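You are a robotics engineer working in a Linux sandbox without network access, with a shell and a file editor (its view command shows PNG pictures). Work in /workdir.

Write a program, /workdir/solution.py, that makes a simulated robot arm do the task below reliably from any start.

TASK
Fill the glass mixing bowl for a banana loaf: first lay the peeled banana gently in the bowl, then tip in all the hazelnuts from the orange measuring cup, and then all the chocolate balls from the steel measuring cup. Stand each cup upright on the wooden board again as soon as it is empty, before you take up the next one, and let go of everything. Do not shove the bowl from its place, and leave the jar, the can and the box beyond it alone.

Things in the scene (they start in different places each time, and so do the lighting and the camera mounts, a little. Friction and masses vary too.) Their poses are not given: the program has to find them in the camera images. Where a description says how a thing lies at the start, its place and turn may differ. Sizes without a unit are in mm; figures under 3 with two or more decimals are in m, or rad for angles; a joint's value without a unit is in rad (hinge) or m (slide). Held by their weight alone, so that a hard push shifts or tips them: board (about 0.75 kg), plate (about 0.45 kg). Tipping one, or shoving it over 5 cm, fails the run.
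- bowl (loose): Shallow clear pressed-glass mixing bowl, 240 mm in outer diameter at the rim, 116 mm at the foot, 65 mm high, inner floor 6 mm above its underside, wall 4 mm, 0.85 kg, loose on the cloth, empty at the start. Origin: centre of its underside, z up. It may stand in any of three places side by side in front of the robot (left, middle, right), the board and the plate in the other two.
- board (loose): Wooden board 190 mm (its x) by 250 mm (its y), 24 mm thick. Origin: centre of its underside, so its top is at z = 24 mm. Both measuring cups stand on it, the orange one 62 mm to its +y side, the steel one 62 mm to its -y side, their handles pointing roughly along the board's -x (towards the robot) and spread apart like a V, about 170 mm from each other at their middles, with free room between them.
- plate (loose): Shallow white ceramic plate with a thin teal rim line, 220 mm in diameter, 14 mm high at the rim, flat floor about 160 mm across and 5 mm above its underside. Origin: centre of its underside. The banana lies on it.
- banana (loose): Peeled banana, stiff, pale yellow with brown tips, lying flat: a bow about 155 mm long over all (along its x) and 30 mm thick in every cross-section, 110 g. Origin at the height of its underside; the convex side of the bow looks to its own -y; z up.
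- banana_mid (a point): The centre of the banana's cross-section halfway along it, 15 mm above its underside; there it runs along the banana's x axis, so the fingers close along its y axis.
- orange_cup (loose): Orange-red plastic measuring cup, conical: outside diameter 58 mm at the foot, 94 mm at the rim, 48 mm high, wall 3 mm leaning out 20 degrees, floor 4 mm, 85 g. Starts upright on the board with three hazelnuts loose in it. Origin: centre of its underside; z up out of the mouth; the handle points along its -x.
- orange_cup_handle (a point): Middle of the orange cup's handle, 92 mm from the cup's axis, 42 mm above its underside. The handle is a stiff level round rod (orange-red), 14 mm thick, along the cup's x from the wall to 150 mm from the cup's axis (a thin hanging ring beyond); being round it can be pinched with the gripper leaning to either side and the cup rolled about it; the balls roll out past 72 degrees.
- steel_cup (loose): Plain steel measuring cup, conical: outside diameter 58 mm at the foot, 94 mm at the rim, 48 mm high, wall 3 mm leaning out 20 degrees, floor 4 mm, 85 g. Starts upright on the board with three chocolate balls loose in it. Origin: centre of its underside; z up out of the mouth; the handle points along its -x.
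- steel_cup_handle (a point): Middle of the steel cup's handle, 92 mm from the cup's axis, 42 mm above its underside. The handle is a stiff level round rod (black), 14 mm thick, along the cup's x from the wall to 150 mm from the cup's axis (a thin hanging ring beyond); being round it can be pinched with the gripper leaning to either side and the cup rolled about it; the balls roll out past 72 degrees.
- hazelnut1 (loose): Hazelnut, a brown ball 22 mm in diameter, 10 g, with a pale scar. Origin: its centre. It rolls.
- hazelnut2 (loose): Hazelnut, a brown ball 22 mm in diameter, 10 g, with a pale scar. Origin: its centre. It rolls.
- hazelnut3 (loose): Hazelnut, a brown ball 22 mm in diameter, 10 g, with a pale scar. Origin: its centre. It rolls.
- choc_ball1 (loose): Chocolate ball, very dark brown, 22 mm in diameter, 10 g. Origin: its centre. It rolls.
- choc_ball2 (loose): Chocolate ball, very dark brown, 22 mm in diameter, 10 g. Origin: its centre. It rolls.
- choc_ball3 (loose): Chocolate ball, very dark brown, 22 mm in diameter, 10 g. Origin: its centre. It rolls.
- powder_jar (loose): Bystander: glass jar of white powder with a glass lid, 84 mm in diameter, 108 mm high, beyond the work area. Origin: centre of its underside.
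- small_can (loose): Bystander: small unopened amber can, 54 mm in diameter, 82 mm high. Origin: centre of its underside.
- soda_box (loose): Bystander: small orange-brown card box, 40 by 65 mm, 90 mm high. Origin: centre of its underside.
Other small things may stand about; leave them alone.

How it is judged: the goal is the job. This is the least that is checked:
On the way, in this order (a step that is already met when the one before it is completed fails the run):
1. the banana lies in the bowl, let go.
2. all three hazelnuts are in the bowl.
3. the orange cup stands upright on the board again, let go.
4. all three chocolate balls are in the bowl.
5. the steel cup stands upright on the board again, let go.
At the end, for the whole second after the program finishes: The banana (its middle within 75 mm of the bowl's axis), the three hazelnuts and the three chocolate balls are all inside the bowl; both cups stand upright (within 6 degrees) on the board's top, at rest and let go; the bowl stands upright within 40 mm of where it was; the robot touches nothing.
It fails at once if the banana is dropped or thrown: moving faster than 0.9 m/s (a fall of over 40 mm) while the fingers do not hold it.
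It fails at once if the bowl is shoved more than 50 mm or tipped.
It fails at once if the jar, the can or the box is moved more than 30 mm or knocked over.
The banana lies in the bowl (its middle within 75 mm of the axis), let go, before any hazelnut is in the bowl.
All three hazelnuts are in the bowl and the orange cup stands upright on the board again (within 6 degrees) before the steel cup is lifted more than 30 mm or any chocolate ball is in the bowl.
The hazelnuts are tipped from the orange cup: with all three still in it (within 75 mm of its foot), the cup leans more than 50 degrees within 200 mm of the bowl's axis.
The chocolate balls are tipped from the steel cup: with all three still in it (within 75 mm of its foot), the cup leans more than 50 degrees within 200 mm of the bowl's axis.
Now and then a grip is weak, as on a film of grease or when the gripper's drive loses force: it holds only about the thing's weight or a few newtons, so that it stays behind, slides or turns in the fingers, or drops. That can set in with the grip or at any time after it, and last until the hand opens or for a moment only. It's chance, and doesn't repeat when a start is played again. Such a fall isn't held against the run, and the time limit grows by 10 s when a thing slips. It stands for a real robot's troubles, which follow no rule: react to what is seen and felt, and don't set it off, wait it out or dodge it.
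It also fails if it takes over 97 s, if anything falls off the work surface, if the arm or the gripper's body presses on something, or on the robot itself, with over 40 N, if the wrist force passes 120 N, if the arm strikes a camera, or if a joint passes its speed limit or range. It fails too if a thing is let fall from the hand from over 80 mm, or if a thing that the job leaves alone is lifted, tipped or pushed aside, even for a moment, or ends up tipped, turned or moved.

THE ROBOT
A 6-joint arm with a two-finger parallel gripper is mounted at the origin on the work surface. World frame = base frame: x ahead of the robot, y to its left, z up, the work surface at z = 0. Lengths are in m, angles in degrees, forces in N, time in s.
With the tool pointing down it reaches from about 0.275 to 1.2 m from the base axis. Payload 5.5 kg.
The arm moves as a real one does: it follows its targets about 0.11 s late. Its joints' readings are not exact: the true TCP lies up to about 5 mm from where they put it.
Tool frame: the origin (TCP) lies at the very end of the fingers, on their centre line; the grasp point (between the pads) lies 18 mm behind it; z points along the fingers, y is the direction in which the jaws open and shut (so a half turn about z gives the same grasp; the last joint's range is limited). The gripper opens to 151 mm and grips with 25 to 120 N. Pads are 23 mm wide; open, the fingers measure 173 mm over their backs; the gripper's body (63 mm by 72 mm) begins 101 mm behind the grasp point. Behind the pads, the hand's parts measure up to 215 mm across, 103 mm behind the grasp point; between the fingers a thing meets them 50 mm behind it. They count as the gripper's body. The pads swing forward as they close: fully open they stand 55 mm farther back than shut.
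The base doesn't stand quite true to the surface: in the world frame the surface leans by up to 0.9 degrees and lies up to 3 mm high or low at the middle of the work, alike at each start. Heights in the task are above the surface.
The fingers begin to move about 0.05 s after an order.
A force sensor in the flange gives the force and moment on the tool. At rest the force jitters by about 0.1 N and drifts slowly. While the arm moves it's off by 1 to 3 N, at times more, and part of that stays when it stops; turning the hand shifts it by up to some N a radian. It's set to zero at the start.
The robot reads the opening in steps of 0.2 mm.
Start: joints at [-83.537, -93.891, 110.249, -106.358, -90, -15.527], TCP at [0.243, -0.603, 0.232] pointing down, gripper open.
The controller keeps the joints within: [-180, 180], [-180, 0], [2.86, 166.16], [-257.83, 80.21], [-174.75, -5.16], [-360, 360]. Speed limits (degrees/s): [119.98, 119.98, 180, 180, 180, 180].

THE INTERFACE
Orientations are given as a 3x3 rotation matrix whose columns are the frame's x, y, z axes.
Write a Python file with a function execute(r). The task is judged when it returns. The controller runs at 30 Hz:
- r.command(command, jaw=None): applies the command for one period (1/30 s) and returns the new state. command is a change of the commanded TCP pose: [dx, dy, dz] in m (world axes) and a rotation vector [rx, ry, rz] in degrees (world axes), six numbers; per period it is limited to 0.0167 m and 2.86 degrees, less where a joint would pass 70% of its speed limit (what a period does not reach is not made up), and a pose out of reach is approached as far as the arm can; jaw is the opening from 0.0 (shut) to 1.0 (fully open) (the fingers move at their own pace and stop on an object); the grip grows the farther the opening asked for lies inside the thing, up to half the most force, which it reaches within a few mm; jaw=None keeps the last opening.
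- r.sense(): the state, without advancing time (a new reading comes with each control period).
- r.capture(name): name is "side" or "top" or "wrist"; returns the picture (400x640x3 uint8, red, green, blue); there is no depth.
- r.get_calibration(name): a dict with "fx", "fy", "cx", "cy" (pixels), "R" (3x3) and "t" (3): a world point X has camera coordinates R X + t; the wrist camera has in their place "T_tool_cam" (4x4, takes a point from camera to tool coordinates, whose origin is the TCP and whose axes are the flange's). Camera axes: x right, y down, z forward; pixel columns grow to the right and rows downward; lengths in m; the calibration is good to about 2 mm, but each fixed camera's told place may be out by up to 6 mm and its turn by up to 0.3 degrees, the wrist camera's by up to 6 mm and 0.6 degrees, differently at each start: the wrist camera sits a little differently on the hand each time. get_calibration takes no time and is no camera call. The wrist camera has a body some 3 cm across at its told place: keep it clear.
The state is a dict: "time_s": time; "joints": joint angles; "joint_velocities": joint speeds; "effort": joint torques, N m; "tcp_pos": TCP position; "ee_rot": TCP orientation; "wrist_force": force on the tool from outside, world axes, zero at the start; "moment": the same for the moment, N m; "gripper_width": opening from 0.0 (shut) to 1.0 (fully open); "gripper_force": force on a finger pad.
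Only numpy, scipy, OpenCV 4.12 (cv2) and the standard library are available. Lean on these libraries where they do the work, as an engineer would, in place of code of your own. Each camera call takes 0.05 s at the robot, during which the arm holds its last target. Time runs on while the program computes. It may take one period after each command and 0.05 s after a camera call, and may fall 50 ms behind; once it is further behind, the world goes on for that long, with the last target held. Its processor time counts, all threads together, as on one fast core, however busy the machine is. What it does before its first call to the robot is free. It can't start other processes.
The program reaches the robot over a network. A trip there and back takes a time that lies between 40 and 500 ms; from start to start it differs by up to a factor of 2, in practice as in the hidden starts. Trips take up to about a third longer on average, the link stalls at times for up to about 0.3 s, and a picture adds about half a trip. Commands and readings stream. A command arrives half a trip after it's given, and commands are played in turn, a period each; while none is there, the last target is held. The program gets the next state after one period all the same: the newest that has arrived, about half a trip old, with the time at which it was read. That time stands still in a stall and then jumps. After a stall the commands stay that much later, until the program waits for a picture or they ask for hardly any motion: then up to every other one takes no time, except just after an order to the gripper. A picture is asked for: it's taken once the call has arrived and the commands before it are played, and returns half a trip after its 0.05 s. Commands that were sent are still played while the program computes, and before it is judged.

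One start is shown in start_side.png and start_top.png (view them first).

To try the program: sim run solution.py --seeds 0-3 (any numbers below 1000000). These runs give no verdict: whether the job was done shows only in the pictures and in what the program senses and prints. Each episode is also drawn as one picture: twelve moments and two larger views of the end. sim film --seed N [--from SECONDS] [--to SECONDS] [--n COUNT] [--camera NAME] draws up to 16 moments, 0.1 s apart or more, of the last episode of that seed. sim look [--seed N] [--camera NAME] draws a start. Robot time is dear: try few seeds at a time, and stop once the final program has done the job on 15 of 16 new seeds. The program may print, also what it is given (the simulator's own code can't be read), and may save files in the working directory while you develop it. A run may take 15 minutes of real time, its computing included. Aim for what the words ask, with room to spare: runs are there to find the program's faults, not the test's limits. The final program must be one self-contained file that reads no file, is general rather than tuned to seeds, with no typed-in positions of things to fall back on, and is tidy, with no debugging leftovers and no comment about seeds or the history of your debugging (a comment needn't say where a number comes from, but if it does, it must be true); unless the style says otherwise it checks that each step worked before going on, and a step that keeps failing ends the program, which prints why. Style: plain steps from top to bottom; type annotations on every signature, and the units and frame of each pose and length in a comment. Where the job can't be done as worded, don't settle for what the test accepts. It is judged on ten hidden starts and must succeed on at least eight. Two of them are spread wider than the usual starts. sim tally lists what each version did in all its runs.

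View /workdir/start_side.png

View /workdir/start_top.png

```bash
cd /workdir; ls -la; sim --help; sim run --help; sim look --help; sim film --help; nproc; python3 -V; python3 -c "import matplotlib, PIL"
```

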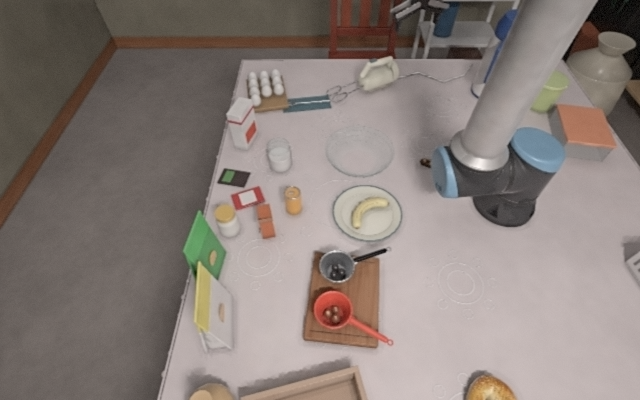

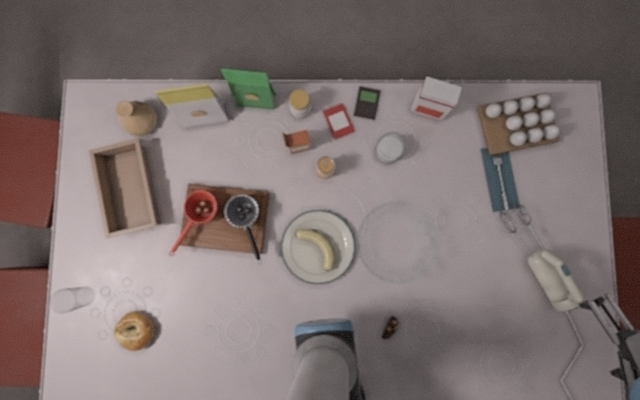

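```text
total 640
drwxr-xr-x  3 agent agent   4096 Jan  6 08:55 .
drwxr-xr-x 23 root  root    4096 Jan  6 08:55 ..
drwxr-xr-x  2 agent agent   4096 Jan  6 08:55 pics
-rw-r--r--  1 agent agent 315405 Jan  1  1970 start_side.png
-rw-r--r--  1 agent agent 321048 Jan  1  1970 start_top.png
usage: sim [-h] {run,look,film,tally} ...

positional arguments:
  {run,look,film,tally}

options:
  -h, --help            show this help message and exit
usage: sim run [-h] [--seeds SEEDS] [--film] program

positional arguments:
  program

options:
  -h, --help     show this help message and exit
  --seeds SEEDS
  --film
usage: sim look [-h] [--seed SEED] [--camera CAMERA]

options:
  -h, --help       show this help message and exit
  --seed SEED
  --camera CAMERA
usage: sim film [-h] [--seed SEED] [--from START] [--to STOP] [--n N]
                [--camera CAMERA]

options:
  -h, --help       show this help message and exit
  --seed SEED
  --from START
  --to STOP
  --n N
  --camera CAMERA
4
Python 3.13.15
Traceback (most recent call last):
  File "<string>", line 1, in <module>
    import matplotlib, PIL
ModuleNotFoundError: No module named 'matplotlib'
```

```bash
cd /workdir; cat > probe.py <<'E'
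import numpy as np, cv2, pickle, time
def execute(r):
    s=r.sense(); print(s)
    d={}
    for n in ("top","side","wrist"):
        d[n]=r.capture(n); d[n+'_cal']=r.get_calibration(n); print(n,d[n+'_cal'], r.sense()['time_s'])
    d['s']=s
    import os
    k=len([f for f in os.listdir('/workdir/data') if f.startswith('p')])
    pickle.dump(d,open(f'/workdir/data/p{k}.pkl','wb'))
E
mkdir -p data; time sim run probe.py --seeds 0-1; ls data pics; for s in 2 3 4 5; do sim look --seed $s --camera top; done; sim tally
```

```text
seed 0: ran (1.83 s)
  peaks (forces smoothed over 0.04 s; joint_speed as a share of its limit): {'wrist_N': 0.03, 'joint_speed': 0.0}
  printed:
    {'time_s': 0.0, 'joints': array([ -83.5374514 ,  -93.89069125,  110.24891249, -106.358087  ,
            -90.0001318 ,  -15.52767564]), 'joint_velocities': array([ 0.09828104, -0.05089042, -0.17803371, -0.07369039, -0.15016619,
           -0.00033222]), 'effort': array([ 2.10452868e-01, -4.01130167e+01, -4.72164850e+01, -4.53733196e+00,
            3.34474306e-02,  6.23210849e-03]), 'tcp_pos': array([ 0.24338479, -0.60272682,  0.23200744]), 'ee_rot': array([[ 3.74448393e-01, -9.27247756e-01, -2.54937427e-06],
           [-9.27247756e-01, -3.74448393e-01,  2.06918009e-06],
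           [-2.87325169e-06,  1.58910041e-06, -1.00000000e+00]]), 'wrist_force': array([0., 0., 0.]), 'moment': array([-6.06161435e-05, -8.52888504e-04,  5.15921126e-04]), 'gripper_force': 0.0, 'gripper_width': 0.9994827586206897}
    top {'fx': 396.3370301090192, 'fy': 396.3370301090192, 'cx': 323.9452786525806, 'cy': 198.63560585606731, 'R': array([[-7.32853957e-03, -9.99973120e-01, -2.28220906e-04],
           [-9.93791794e-01,  7.30857502e-03, -1.11015558e-01],
           [ 1.11014242e-01, -5.86777846e-04, -9.93818642e-01]]), 't': array([0.01144563, 0.5877607 , 1.14284807])} 0.1417
    side {'fx': 364.1975887464601, 'fy': 364.1975887464601, 'cx': 321.01513961039996, 'cy': 198.7163780709077, 'R': array([[-0.99954293, -0.02065176,  0.02207811],
           [-0.02998975,  0.76950741, -0.63793336],
           [-0.00381482, -0.63830389, -0.76977502]]), 't': array([0.58285955, 0.05229434, 1.19830044])} 0.3167
    wrist {'fx': 351.3999638697771, 'fy': 351.3999638697771, 'cx': 321.7981911960545, 'cy': 200.667365501377, 'T_tool_cam': array([[-1.44370959e-04, -9.51638624e-01, -3.07219643e-01,
             8.43569216e-02],
           [ 9.99999418e-01, -4.65955095e-04,  9.73407783e-04,
            -2.35881640e-02],
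           [-1.06948300e-03, -3.07219323e-01,  9.51638137e-01,
            -2.23370378e-01],
           [ 0.00000000e+00,  0.00000000e+00,  0.00000000e+00,
             1.00000000e+00]])} 0.4917
seed 1: ran (1.83 s)
  peaks (forces smoothed over 0.04 s; joint_speed as a share of its limit): {'wrist_N': 0.03, 'joint_speed': 0.0}
  printed:
    {'time_s': 0.0, 'joints': array([ -83.53721071,  -93.89047067,  110.24857682, -106.35832658,
            -90.0000638 ,  -15.527039  ]), 'joint_velocities': array([-0.02632494,  0.0369481 , -0.15145741, -0.00619609,  0.19657336,
            0.15689191]), 'effort': array([ 2.13816266e-01, -4.01333552e+01, -4.72088086e+01, -4.53502860e+00,
            5.05865540e-02,  1.44715117e-02]), 'tcp_pos': array([ 0.24338838, -0.60273086,  0.23200944]), 'ee_rot': array([[ 3.74441985e-01, -9.27250344e-01, -6.73504482e-07],
           [-9.27250344e-01, -3.74441985e-01, -3.94796031e-06],
           [ 3.40855920e-06,  2.10278936e-06, -1.00000000e+00]]), 'wrist_force': array([0., 0., 0.]), 'moment': array([0.00988546, 0.00658993, 0.00372495]), 'gripper_force': 0.0, 'gripper_width': 0.9994827586206897}
    top {'fx': 396.3370301090192, 'fy': 396.3370301090192, 'cx': 323.9452786525806, 'cy': 198.63560585606731, 'R': array([[-0.02006968, -0.99978399, -0.00540187],
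           [-0.99254703,  0.02057338, -0.12011296],
           [ 0.12019815,  0.00295098, -0.99274553]]), 't': array([0.03377443, 0.58313527, 1.16045042])} 0.1417
    side {'fx': 364.1975887464601, 'fy': 364.1975887464601, 'cx': 321.01513961039996, 'cy': 198.7163780709077, 'R': array([[-0.99983595,  0.01719595, -0.00569026],
           [ 0.01690722,  0.77332393, -0.63378565],
           [-0.00649813, -0.63377788, -0.7734878 ]]), 't': array([0.58085012, 0.01607177, 1.22028506])} 0.3167
    wrist {'fx': 351.3999638697771, 'fy': 351.3999638697771, 'cx': 321.7981911960545, 'cy': 200.667365501377, 'T_tool_cam': array([[-1.44370959e-04, -9.51638624e-01, -3.07219643e-01,
             8.43569650e-02],
           [ 9.99999418e-01, -4.65955095e-04,  9.73407783e-04,
            -2.35864842e-02],
           [-1.06948300e-03, -3.07219323e-01,  9.51638137e-01,
            -2.23373912e-01],
           [ 0.00000000e+00,  0.00000000e+00,  0.00000000e+00,
             1.00000000e+00]])} 0.4917
2 run
data:
p0.pkl
p1.pkl

pics:
picture: /workdir/pics/look_1.png
picture: /workdir/pics/look_2.png
picture: /workdir/pics/look_3.png
picture: /workdir/pics/look_4.png
version 1, probe.py: 2 runs, on seeds 0-1; peak wrist force 0 N, highest fall 0 mm, largest shift of a thing to be left alone 0 mm
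The program as it stands hasn't run.

real	0m3.738s
user	0m0.018s
sys	0m0.007s
```

```bash
cd /workdir; for s in 6 7 8 9 10 11 12 13; do sim look --seed $s --camera top >/dev/null; done; python3 -c "
import cv2,numpy as np,pickle
ims=[cv2.imread(f'pics/look_{i}.png') for i in range(1,13)]
print(ims[0].shape)
cv2.imwrite('m.png',np.vstack([np.hstack(ims[i:i+3]) for i in range(0,12,3)]))
d=pickle.load(open('data/p0.pkl','rb'))
cv2.imwrite('w.png',np.hstack([d[k][...,::-1] for k in ('top','side','wrist')]))
"
```

View /workdir/m.png

View /workdir/w.png

```text
(400, 640, 3)
```

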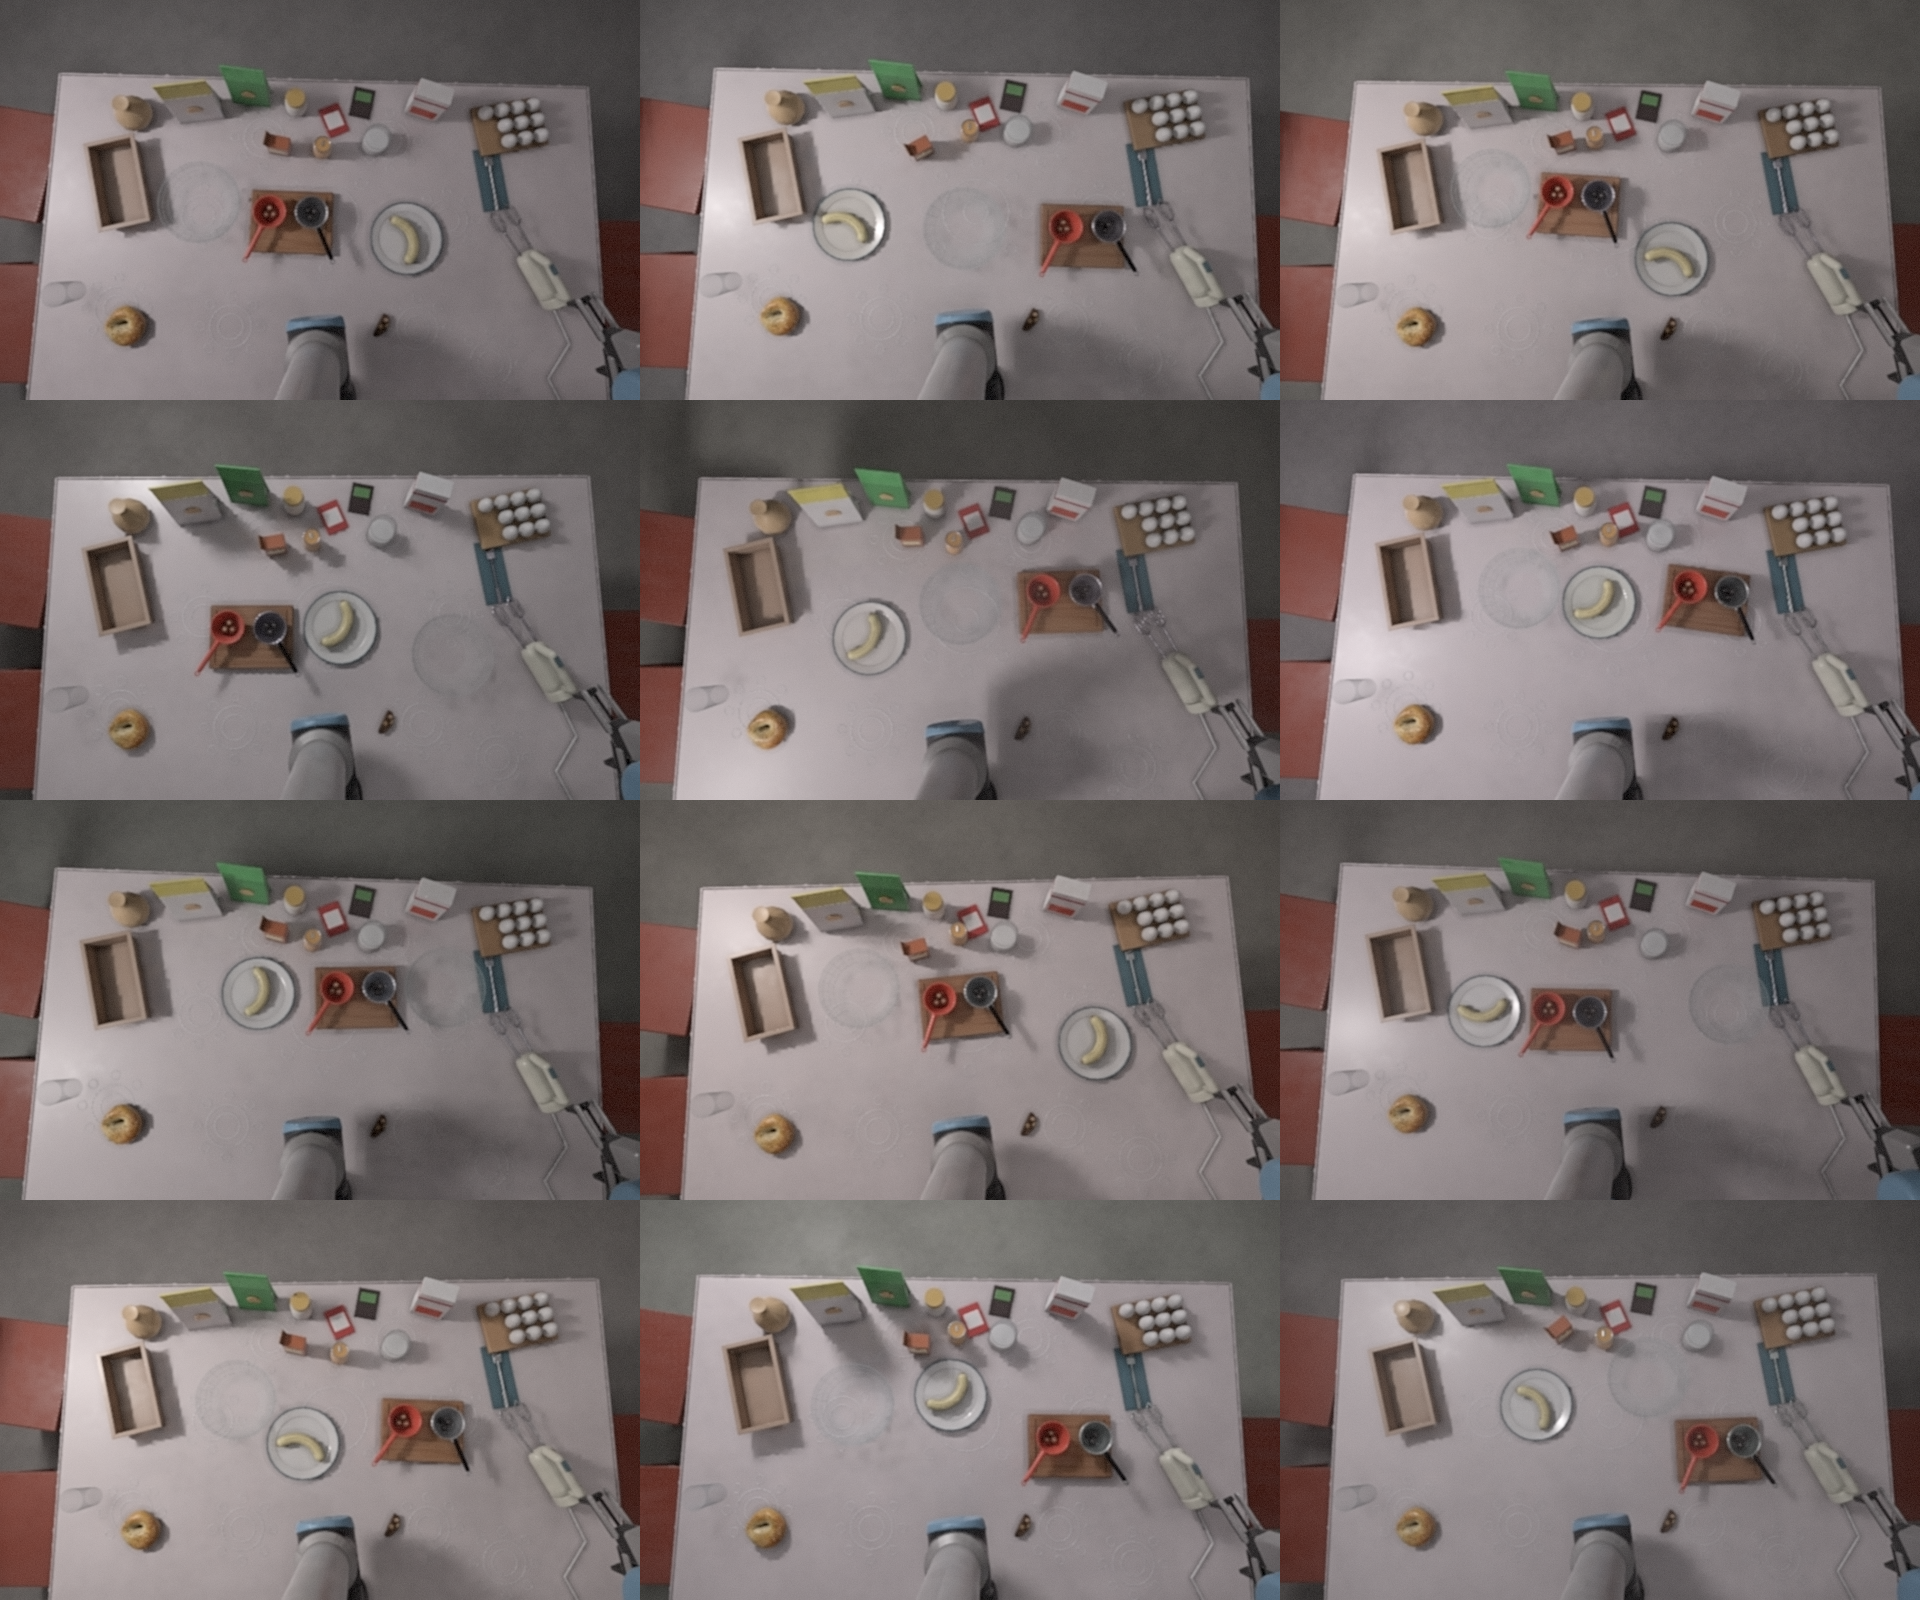

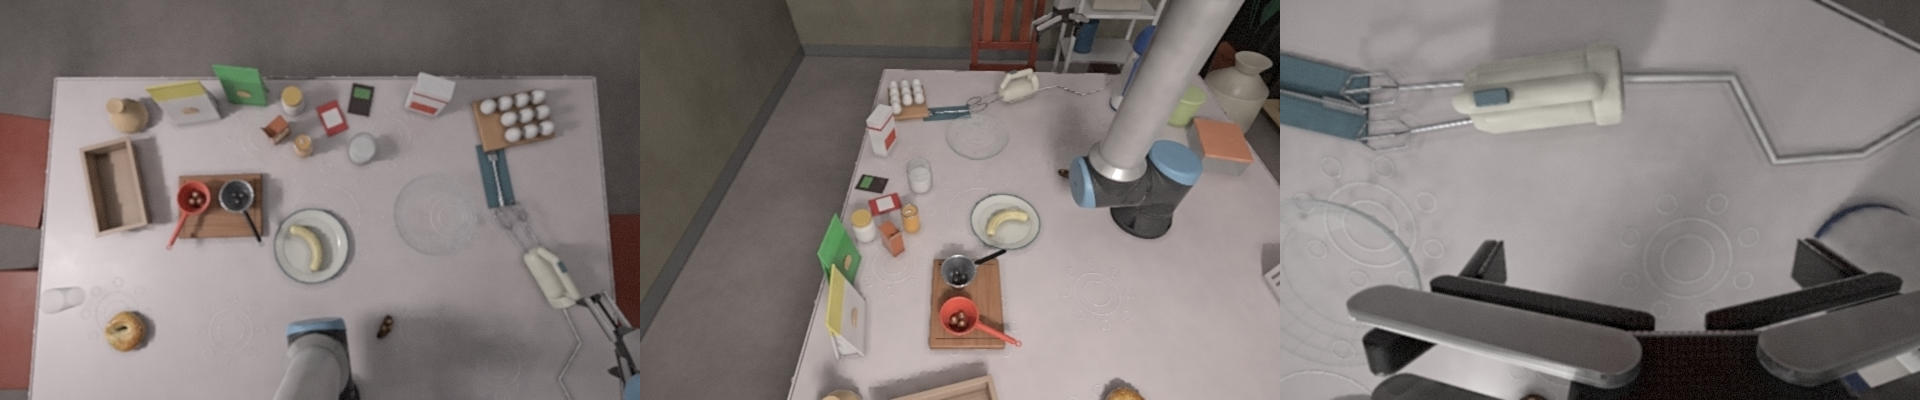

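```bash
cd /workdir; sed -i 's/; print(s)//; s/print(n,d\[n+._cal.\], /print(n, /' probe.py; sim run probe.py --seeds 2-13 | grep -E "seed|wrist " | paste - - ; cat > fk.py <<'E'
import numpy as np
def fk(q,P):
    d1,a2,a3,d4,d5,d6=P
    T=np.eye(4); out=[]
    for th,d,a,al in zip(np.radians(q),(d1,0,0,d4,d5,d6),(0,a2,a3,0,0,0),(np.pi/2,0,0,np.pi/2,-np.pi/2,0)):
        c,s,ca,sa=np.cos(th),np.sin(th),np.cos(al),np.sin(al)
        T=T@np.array([[c,-s*ca,s*sa,a*c],[s,c*ca,-c*sa,a*s],[0,sa,ca,d],[0,0,0,1]]); out.append(T)
    return out
if __name__=='__main__':
  q=[-83.537, -93.891, 110.249, -106.358, -90, -15.527]
  for P in ((.1807,-.6127,-.57155,.17415,.11985,.11655),(.1273,-.612,-.5723,.163941,.1157,.0922)): print(fk(q,P)[-1].round(4))
E
python3 fk.py; python3 -c "
import cv2,numpy as np,pickle
D=[pickle.load(open(f'data/p{i}.pkl','rb')) for i in range(14)]
for d in D: print(d['wrist_cal']['T_tool_cam'][:3,3], -d['top_cal']['R'].T@d['top_cal']['t'],-d['side_cal']['R'].T@d['side_cal']['t'])
cv2.imwrite('w.png',np.vstack([np.hstack([d['wrist'][...,::-1] for d in D[i:i+3]]) for i in (0,3)]))
def ch(im):
    f=cv2.GaussianBlur(im.astype(np.float32),(0,0),1); l=np.log(f+1); c=l[...,1]-l[...,0]; c-=np.median(c[150:300,150:500]); return np.clip(128+c*1500,0,255).astype(np.uint8)
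cv2.imwrite('m.png',np.vstack([np.hstack([ch(d[k]) for d in D[i:i+3]]) for i in (0,8) for k in ('top','side')]))
"
```

View /workdir/m.png

View /workdir/w.png

```text
seed 2: ran (1.73 s)	    wrist 0.4
seed 3: ran (1.7 s)	    wrist 0.375
seed 4: ran (1.7 s)	    wrist 0.375
seed 5: ran (1.87 s)	    wrist 0.5167
seed 6: ran (1.71 s)	    wrist 0.3833
seed 7: ran (1.77 s)	    wrist 0.4417
seed 8: ran (1.76 s)	    wrist 0.425
seed 9: ran (1.87 s)	    wrist 0.5167
seed 10: ran (1.71 s)	    wrist 0.3833
seed 11: ran (1.85 s)	    wrist 0.5083
seed 12: ran (1.84 s)	    wrist 0.5
seed 13: ran (1.87 s)	    wrist 0.5167
[[ 0.9272  0.3744 -0.     -0.2436]
 [ 0.3744 -0.9272  0.      0.6031]
 [-0.     -0.     -1.      0.5145]
 [ 0.      0.      0.      1.    ]]
[[ 0.9272  0.3744 -0.     -0.2331]
 [ 0.3744 -0.9272  0.      0.6009]
 [-0.     -0.     -1.      0.4845]
 [ 0.      0.      0.      1.    ]]
[ 0.08435692 -0.02358816 -0.22337038] [0.45732323 0.00782022 1.20103691] [0.58873274 0.73667603 0.94291362]
[ 0.08435696 -0.02358648 -0.22337391] [0.43998303 0.0183456  1.22225652] [0.58841268 0.75097273 0.95736685]
[ 0.08435451 -0.02360039 -0.2233696 ] [0.449866   0.0302087  1.21326689] [0.57148101 0.74764944 0.96293751]
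[ 0.08435792 -0.02358126 -0.22337479] [0.44106553 0.00523518 1.22560775] [0.60415923 0.72379736 0.97172598]
[ 0.08435587 -0.02359213 -0.22337351] [0.46449018 0.018489   1.22828454] [0.56828547 0.76052859 0.94382281]
[ 0.08435471 -0.0235987  -0.22337136] [0.45145387 0.03528912 1.22751392] [0.58485693 0.75485539 0.97916078]
[ 0.08435671 -0.02358744 -0.22337473] [0.47705045 0.00420583 1.21540459] [0.58898878 0.73720852 0.95617474]
[ 0.08435419 -0.02359962 -0.22337537] [0.47190264 0.02681897 1.21790043] [0.60363096 0.73824229 0.98140502]
[ 0.08435767 -0.02357922 -0.22338236] [0.43665395 0.00895418 1.20627739] [0.57045271 0.73237089 0.96348377]
[ 0.0843574  -0.02359042 -0.22335843] [0.45038544 0.01763962 1.22686548] [0.60202371 0.75315645 0.96551686]
[ 0.08435595 -0.02359044 -0.2233766 ] [0.44702715 0.01017946 1.23273796] [0.59581184 0.73449828 0.98540751]
[ 0.08435715 -0.02358797 -0.22336801] [0.47686921 0.00860553 1.23222955] [0.60610356 0.7554375  0.98182053]
[ 0.08435481 -0.0235985  -0.22337065] [0.45951694 0.02497668 1.21530052] [0.57198676 0.75541944 0.97548001]
[ 0.08435674 -0.02359277 -0.22336092] [0.47432136 0.0154725  1.22861915] [0.57549915 0.74309967 0.97352782]
```

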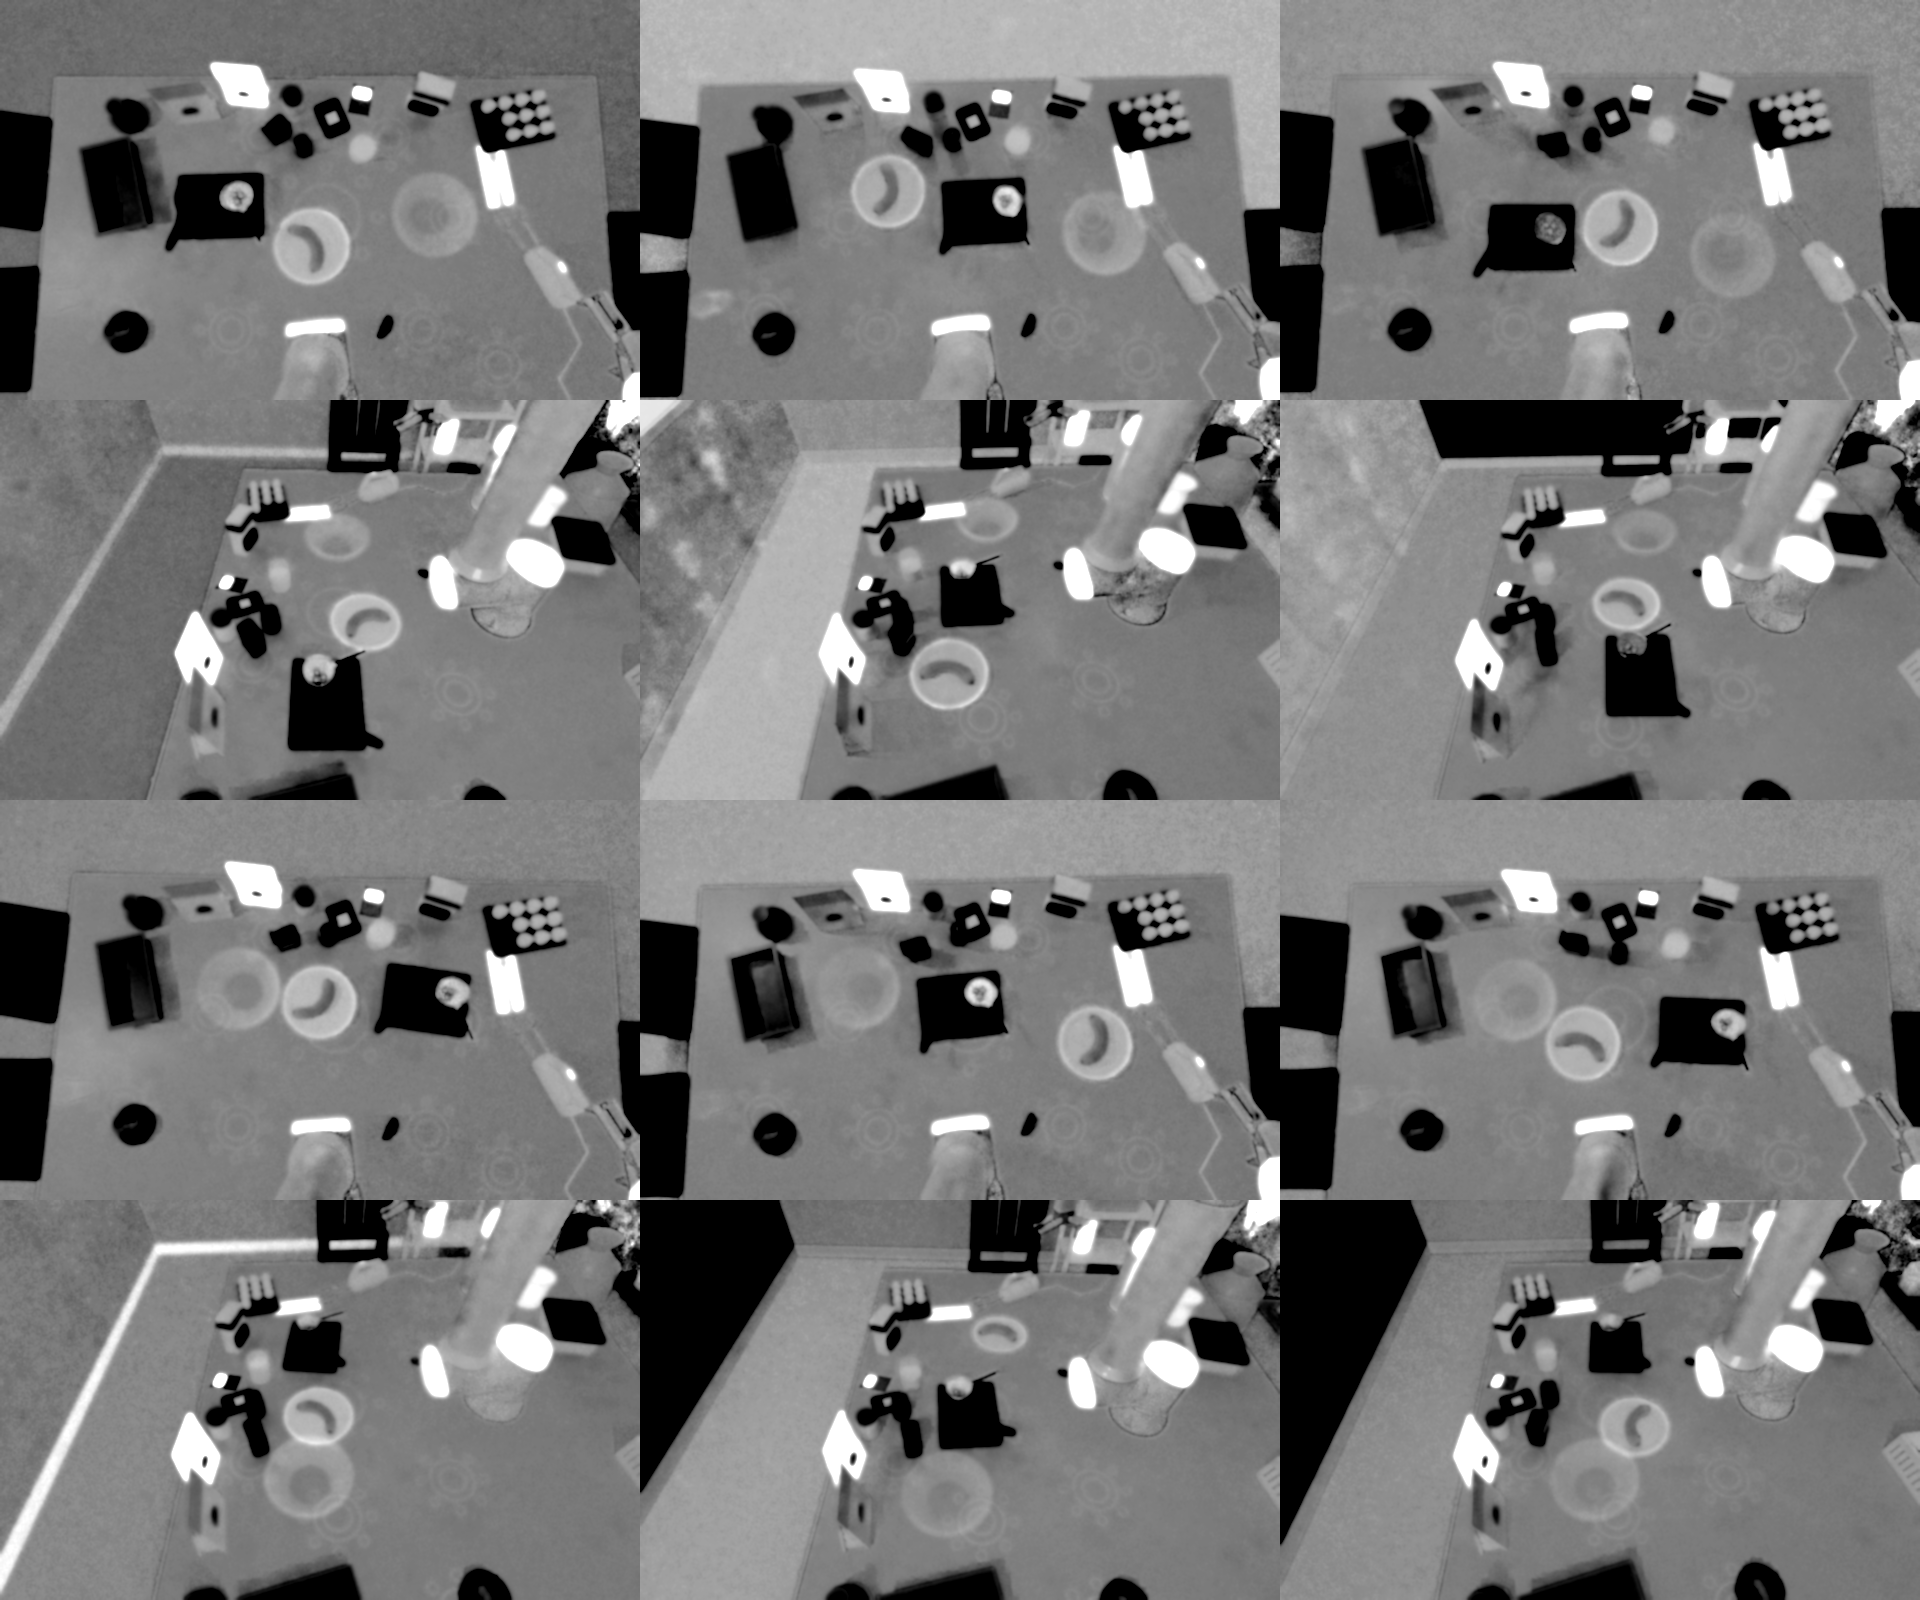

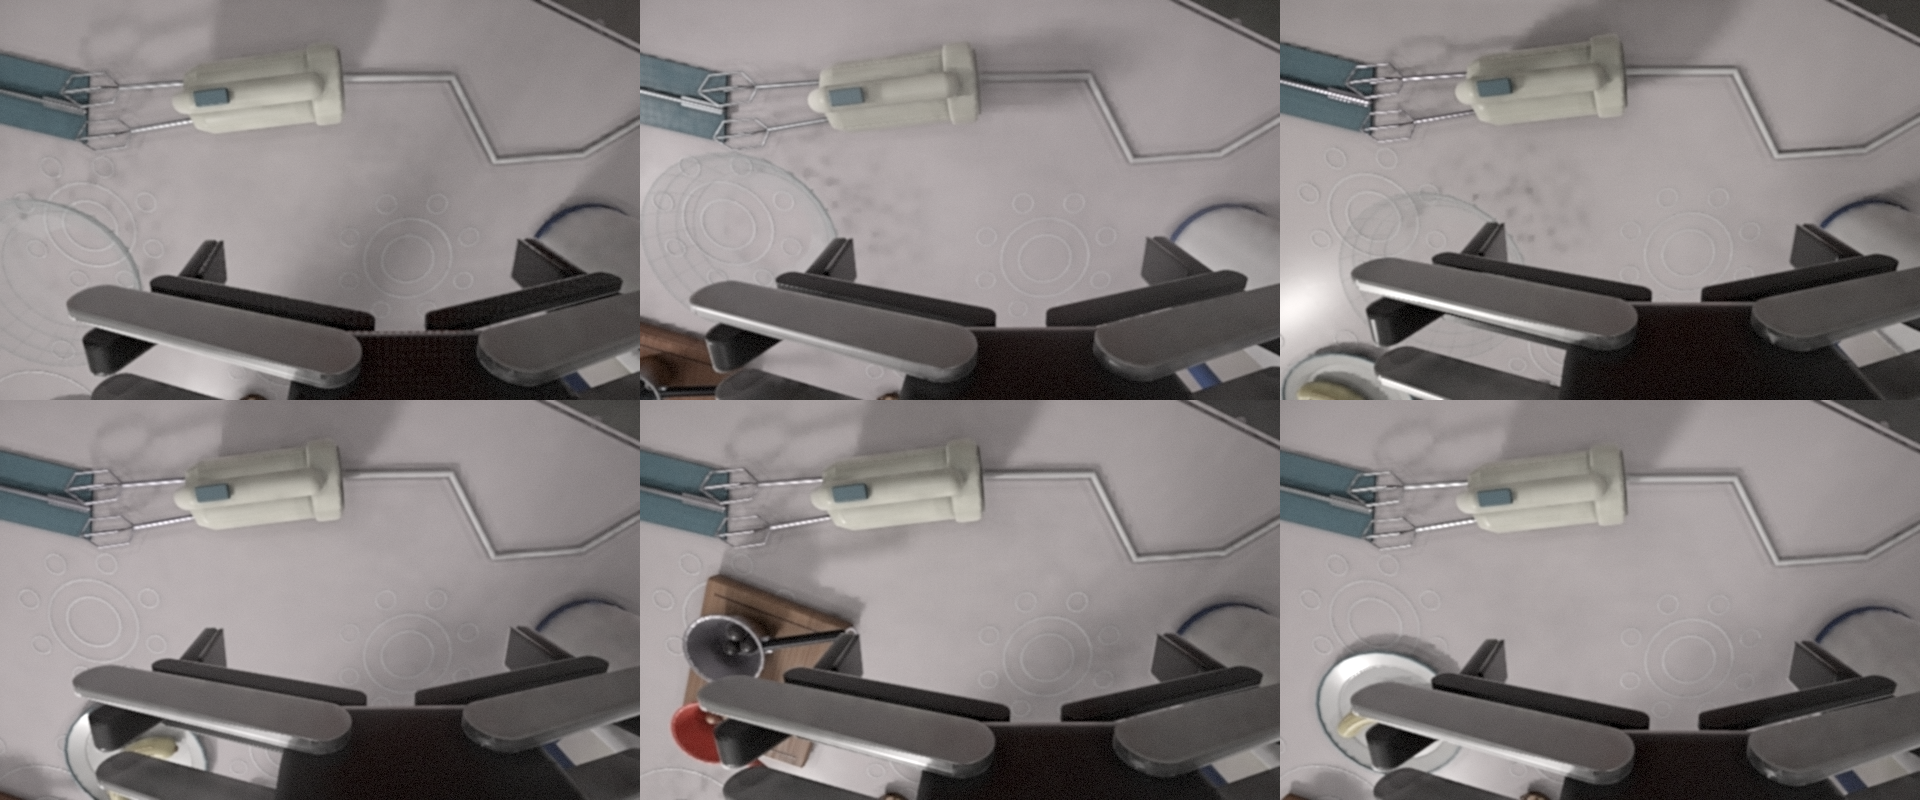

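```bash
cd /workdir; python3 -c "
import cv2,numpy as np,pickle
D=[pickle.load(open(f'data/p{i}.pkl','rb')) for i in range(14)]
rows=[]
for d in D[:8]:
    c=d['wrist_cal'];T=np.linalg.inv(c['T_tool_cam']);row=[]
    for sy in(-1,1):
        p=T@[.0115,sy*.0755,-.055,1];u=c['fx']*p[0]/p[2]+c['cx'];v=c['fy']*p[1]/p[2]+c['cy']
        x0,y0=int(u)-40,int(v)-25
        im=cv2.resize(d['wrist'][y0:y0+80,x0:x0+80,::-1],None,fx=6,fy=6,interpolation=cv2.INTER_CUBIC)
        im=(255*(im/255)**.7).astype(np.uint8)
        cv2.circle(im,(int((u-x0+.5)*6),int((v-y0+.5)*6)),3,(0,0,255),-1);row.append(im)
    rows.append(np.hstack(row))
print(u,v)
cv2.imwrite('w.png',np.vstack([np.hstack(rows[i:i+2]) for i in (0,2,4,6)]))
"
```

View /workdir/w.png

```text
512.0657563880468 234.43301327095892
```

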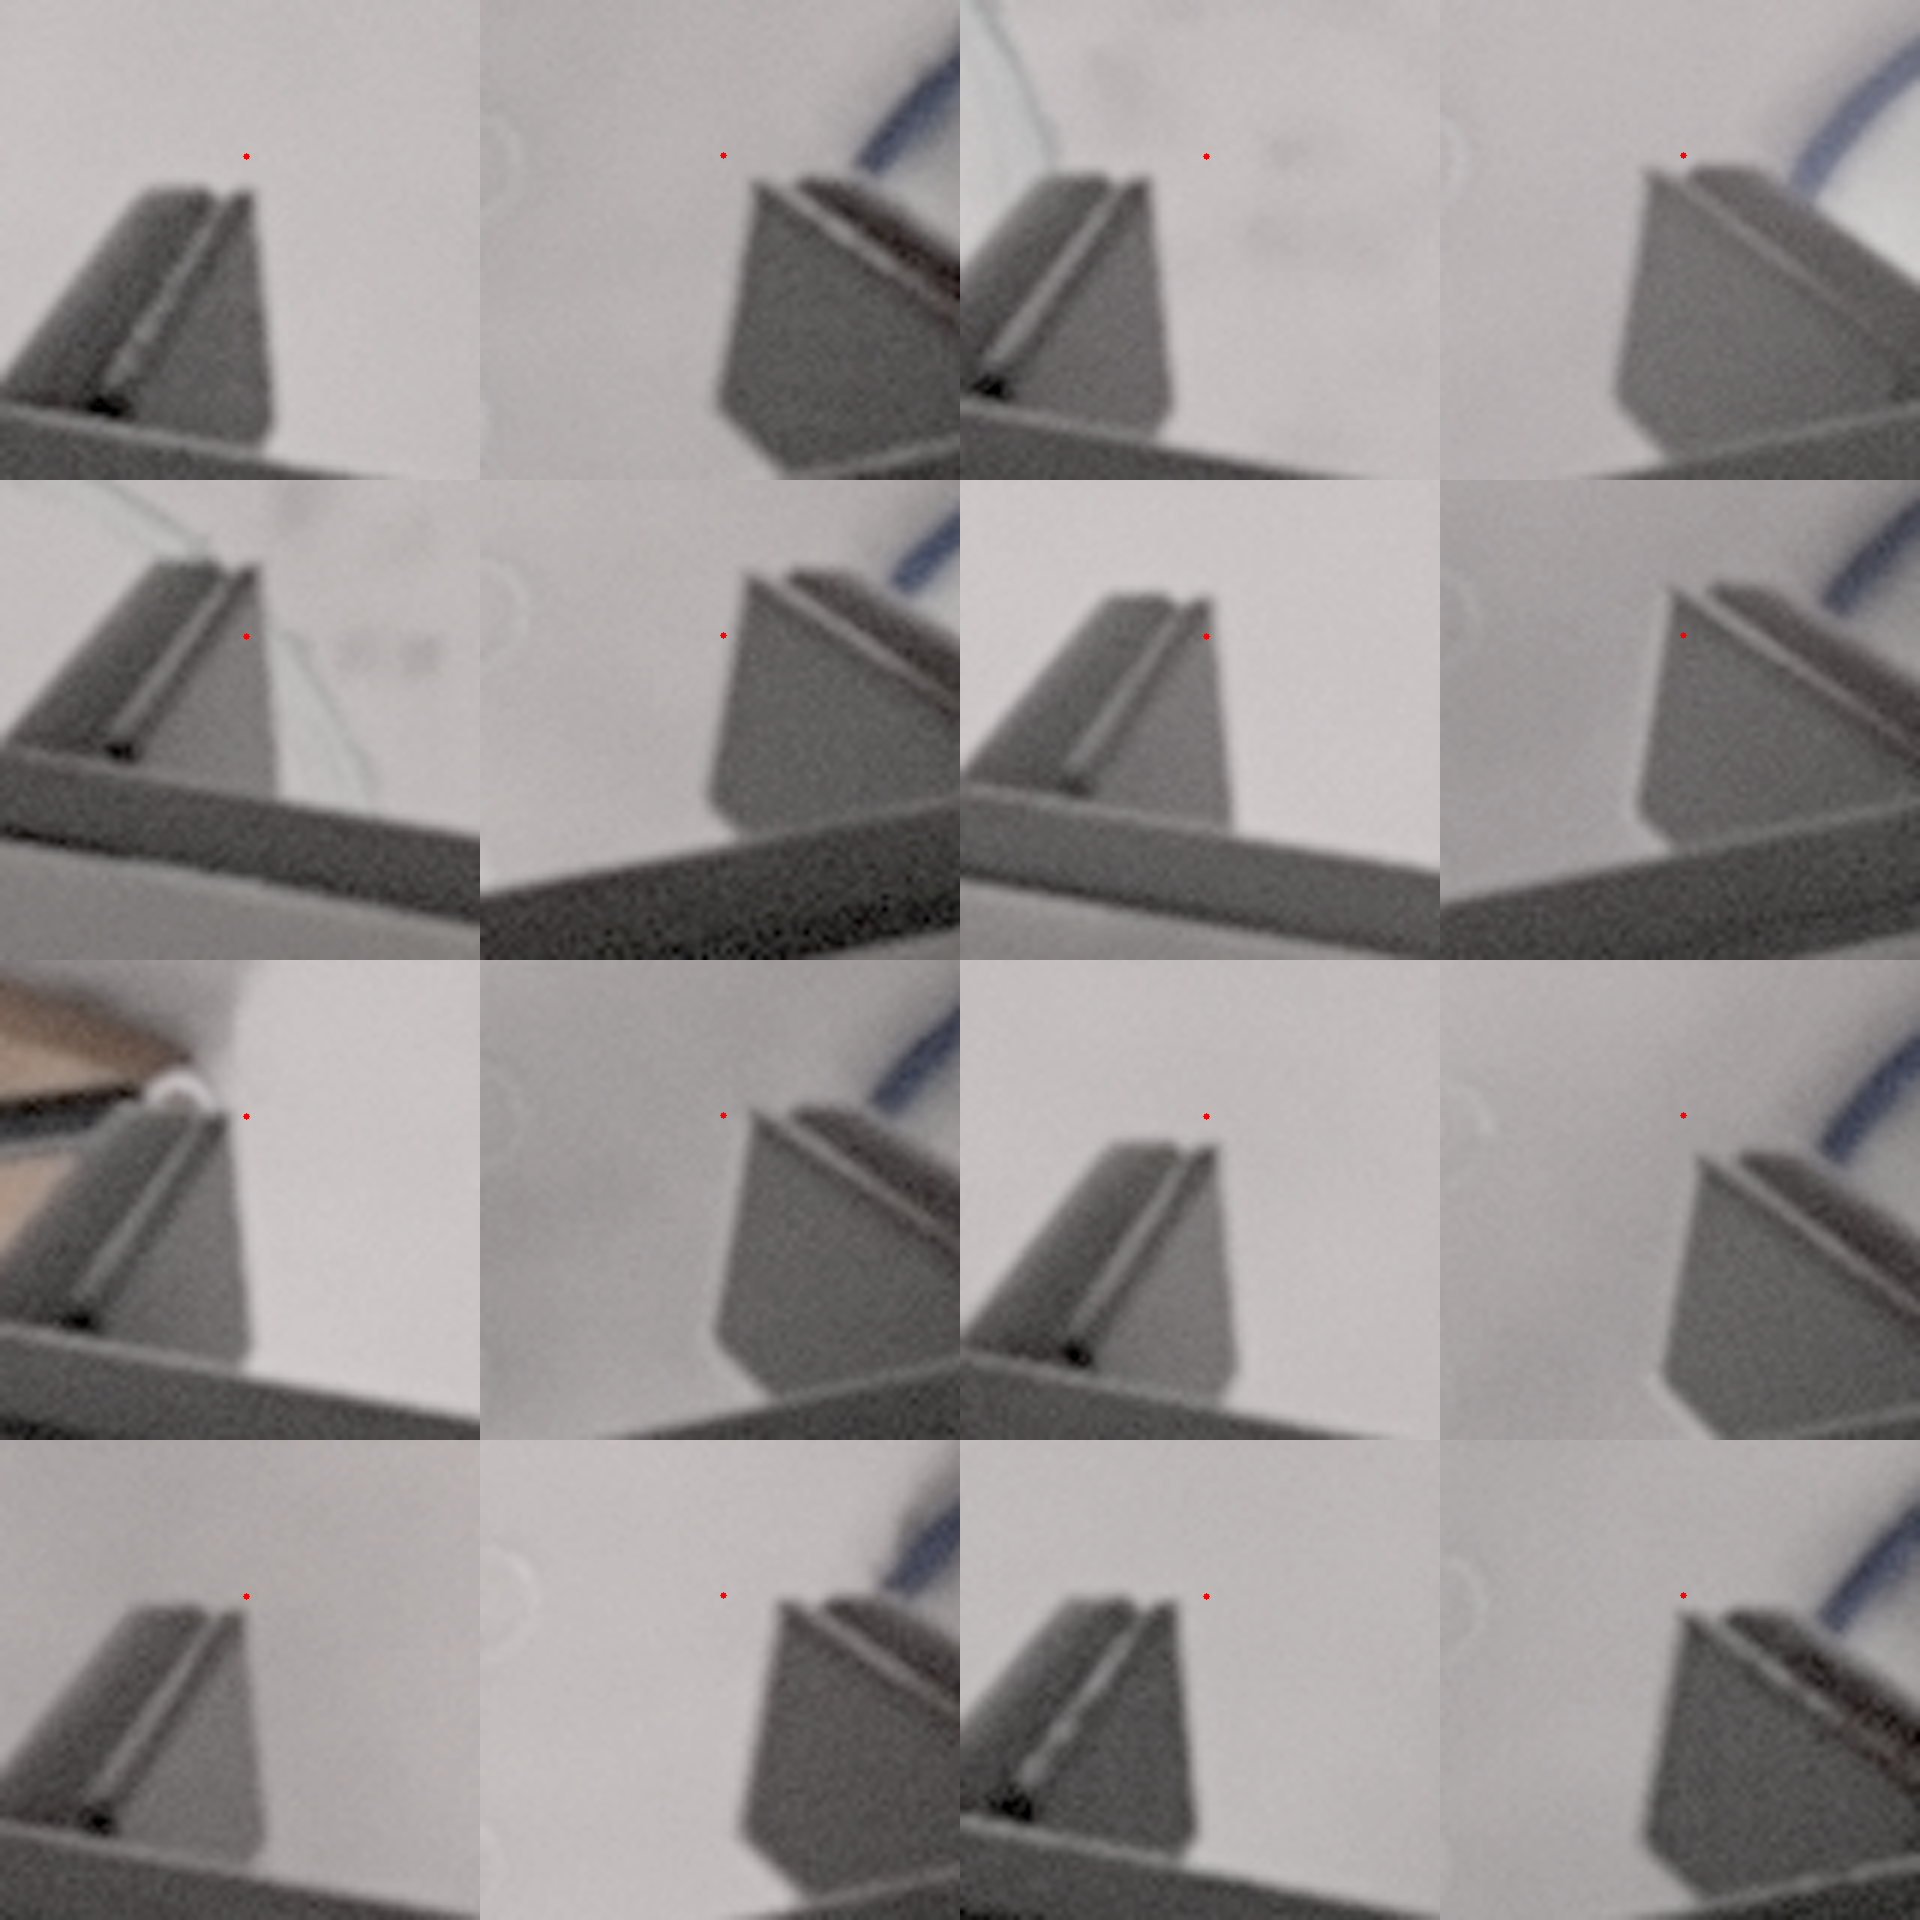

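```bash
cd /workdir; cat > base.py <<'E'
import numpy as np, cv2
from dataclasses import dataclass
from scipy.spatial.transform import Rotation as Rot
from scipy.ndimage import map_coordinates
@dataclass
class View:
    image: np.ndarray; K: np.ndarray; R: np.ndarray; t: np.ndarray
    def project(s,P):
        c=(P@s.R.T+s.t)@s.K.T; return c[...,:2]/c[...,2:]
    def sample(s,P,layer=None):
        uv=s.project(P).astype(np.float32)
        return cv2.remap(s.image if layer is None else layer,uv[...,0],uv[...,1],cv2.INTER_LINEAR,borderMode=cv2.BORDER_REPLICATE)
def Kof(c): return np.array([[c['fx'],0,c['cx']],[0,c['fy'],c['cy']],[0,0,1]])
def fixed(im,c): return View(im.astype(np.float32),Kof(c),c['R'],c['t'])
def grid(z,step=.003):
    x,y=np.meshgrid(np.arange(.2,.85,step),np.arange(-.62,.62,step),indexing='ij'); return np.dstack([x,y,np.full_like(x,z)])
def ring(r0,r1,R,step=.003):
    n=int(R/step)+1; a=np.arange(-n,n+1)*step; d=np.hypot(*np.meshgrid(a,a)); k=((d>=r0)&(d<r1)).astype(np.float32); return k/k.sum()
def chroma(im):
    l=np.log(im+4); return l[...,1]-l[...,0], l[...,1]-l[...,2]
def coarse(v):
    out={}
    G=grid(.07); im=v.sample(G); g,y=chroma(im); g0,y0=np.median(g),np.median(y); g=g-g0
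    red=np.clip((-g-.6)/.3,0,1)
    s=cv2.filter2D(red,-1,ring(.02,.046,.06)); i=np.unravel_index(s.argmax(),s.shape); out['orange']=(G[i],s[i]); o=G[i]
    grey=np.clip((g+.2)/.15,0,1)
    s=cv2.filter2D(grey,-1,ring(0,.044,.065)-ring(.05,.062,.065)); s[abs(np.linalg.norm(G-o,axis=2)-.124)>.03]=-9
    i=np.unravel_index(s.argmax(),s.shape); out['steel']=(G[i],s[i])
    G2=grid(.014); g2,y2=chroma(v.sample(G2)); g2=g2-g0; y2=y2-y0
    s=cv2.filter2D(np.clip(g2,0,.12),-1,ring(.085,.11,.13)-ring(.116,.128,.13)); i=np.unravel_index(s.argmax(),s.shape); out['plate']=(G2[i],s[i]); p=G2[i]
    t=np.clip(g,0,.04); t[np.linalg.norm((G-p)[...,:2],axis=2)<.115]=0
    s=cv2.filter2D(t,-1,ring(.085,.118,.14)-ring(.122,.136,.14)); i=np.unravel_index(s.argmax(),s.shape); out['bowl']=(G[i],s[i])
    s[np.linalg.norm(G-G[i],axis=2)<.1]=-1; out['b2']=(G[np.unravel_index(s.argmax(),s.shape)],s.max())
    m=(y2>.22)&(np.linalg.norm(G2-p,axis=2)<.1); out['banana']=(G2[m].mean(0),m.sum())
    return out
if __name__=='__main__':
    import pickle
    for i in range(14):
        d=pickle.load(open(f'data/p{i}.pkl','rb')); v=fixed(d['top'],d['top_cal'])
        print(i,' '.join(f'{k} {p[0]:.3f},{p[1]:.3f} ({s:.3f})' for k,(p,s) in coarse(v).items()))
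E
python3 base.py
```

```text
0 orange 0.590,0.379 (0.545) steel 0.593,0.259 (0.842) plate 0.449,0.046 (0.033) bowl 0.536,-0.308 (0.014) b2 0.623,-0.431 (0.012) banana 0.468,0.051 (152.000)
1 orange 0.569,0.025 (0.561) steel 0.572,-0.101 (0.761) plate 0.632,-0.449 (0.034) bowl 0.608,0.250 (0.025) b2 0.470,-0.380 (0.014) banana nan,nan (0.000)
2 orange 0.497,0.289 (0.553) steel 0.491,0.169 (0.841) plate 0.491,-0.038 (0.033) bowl 0.623,-0.428 (0.010) b2 0.257,0.019 (0.010) banana 0.495,-0.043 (200.000)
3 orange 0.602,0.166 (0.597) steel 0.593,0.046 (0.807) plate 0.413,-0.176 (0.032) bowl 0.611,0.364 (0.018) b2 0.848,-0.122 (0.012) banana 0.415,-0.178 (245.000)
4 orange 0.491,-0.260 (0.589) steel 0.491,-0.386 (0.627) plate 0.641,-0.467 (0.032) bowl 0.485,0.373 (0.021) b2 0.479,0.031 (0.016) banana nan,nan (0.000)
5 orange 0.545,0.169 (0.640) steel 0.545,0.046 (0.863) plate 0.644,-0.461 (0.032) bowl 0.476,-0.230 (0.026) b2 0.572,0.373 (0.016) banana nan,nan (0.000)
6 orange 0.608,-0.221 (0.099) steel 0.617,-0.344 (0.601) plate 0.638,-0.464 (0.030) bowl 0.467,0.283 (0.016) b2 0.572,0.016 (0.015) banana nan,nan (0.000)
7 orange 0.611,-0.032 (0.626) steel 0.620,-0.155 (0.693) plate 0.638,-0.464 (0.034) bowl 0.590,0.199 (0.026) b2 0.848,-0.101 (0.010) banana nan,nan (0.000)
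8 orange 0.617,-0.212 (0.573) steel 0.608,-0.332 (0.630) plate 0.575,0.046 (0.037) bowl 0.602,0.277 (0.016) b2 0.623,-0.431 (0.013) banana 0.570,0.045 (226.000)
9 orange 0.593,0.088 (0.611) steel 0.608,-0.032 (0.709) plate 0.452,-0.380 (0.032) bowl 0.629,-0.431 (0.011) b2 0.629,0.322 (0.010) banana 0.452,-0.390 (271.000)
10 orange 0.512,-0.203 (0.588) steel 0.506,-0.329 (0.705) plate 0.632,-0.461 (0.032) bowl 0.443,0.091 (0.023) b2 0.266,0.025 (0.010) banana nan,nan (0.000)
11 orange 0.524,0.166 (0.041) steel 0.521,0.046 (0.829) plate 0.635,-0.458 (0.034) bowl 0.515,0.358 (0.023) b2 0.551,-0.359 (0.010) banana nan,nan (0.000)
12 orange 0.473,-0.239 (0.582) steel 0.473,-0.365 (0.690) plate 0.638,-0.455 (0.033) bowl 0.593,0.055 (0.025) b2 0.563,0.331 (0.018) banana nan,nan (0.000)
13 orange 0.455,-0.257 (0.164) steel 0.455,-0.377 (0.620) plate 0.644,-0.458 (0.031) bowl 0.566,0.220 (0.023) b2 0.641,-0.110 (0.016) banana nan,nan (0.000)
/workdir/base.py:34: RuntimeWarning: Mean of empty slice.
  m=(y2>.22)&(np.linalg.norm(G2-p,axis=2)<.1); out['banana']=(G2[m].mean(0),m.sum())
numpy/_core/_methods.py:136: RuntimeWarning: invalid value encountered in divide
  ret = um.true_divide(
```

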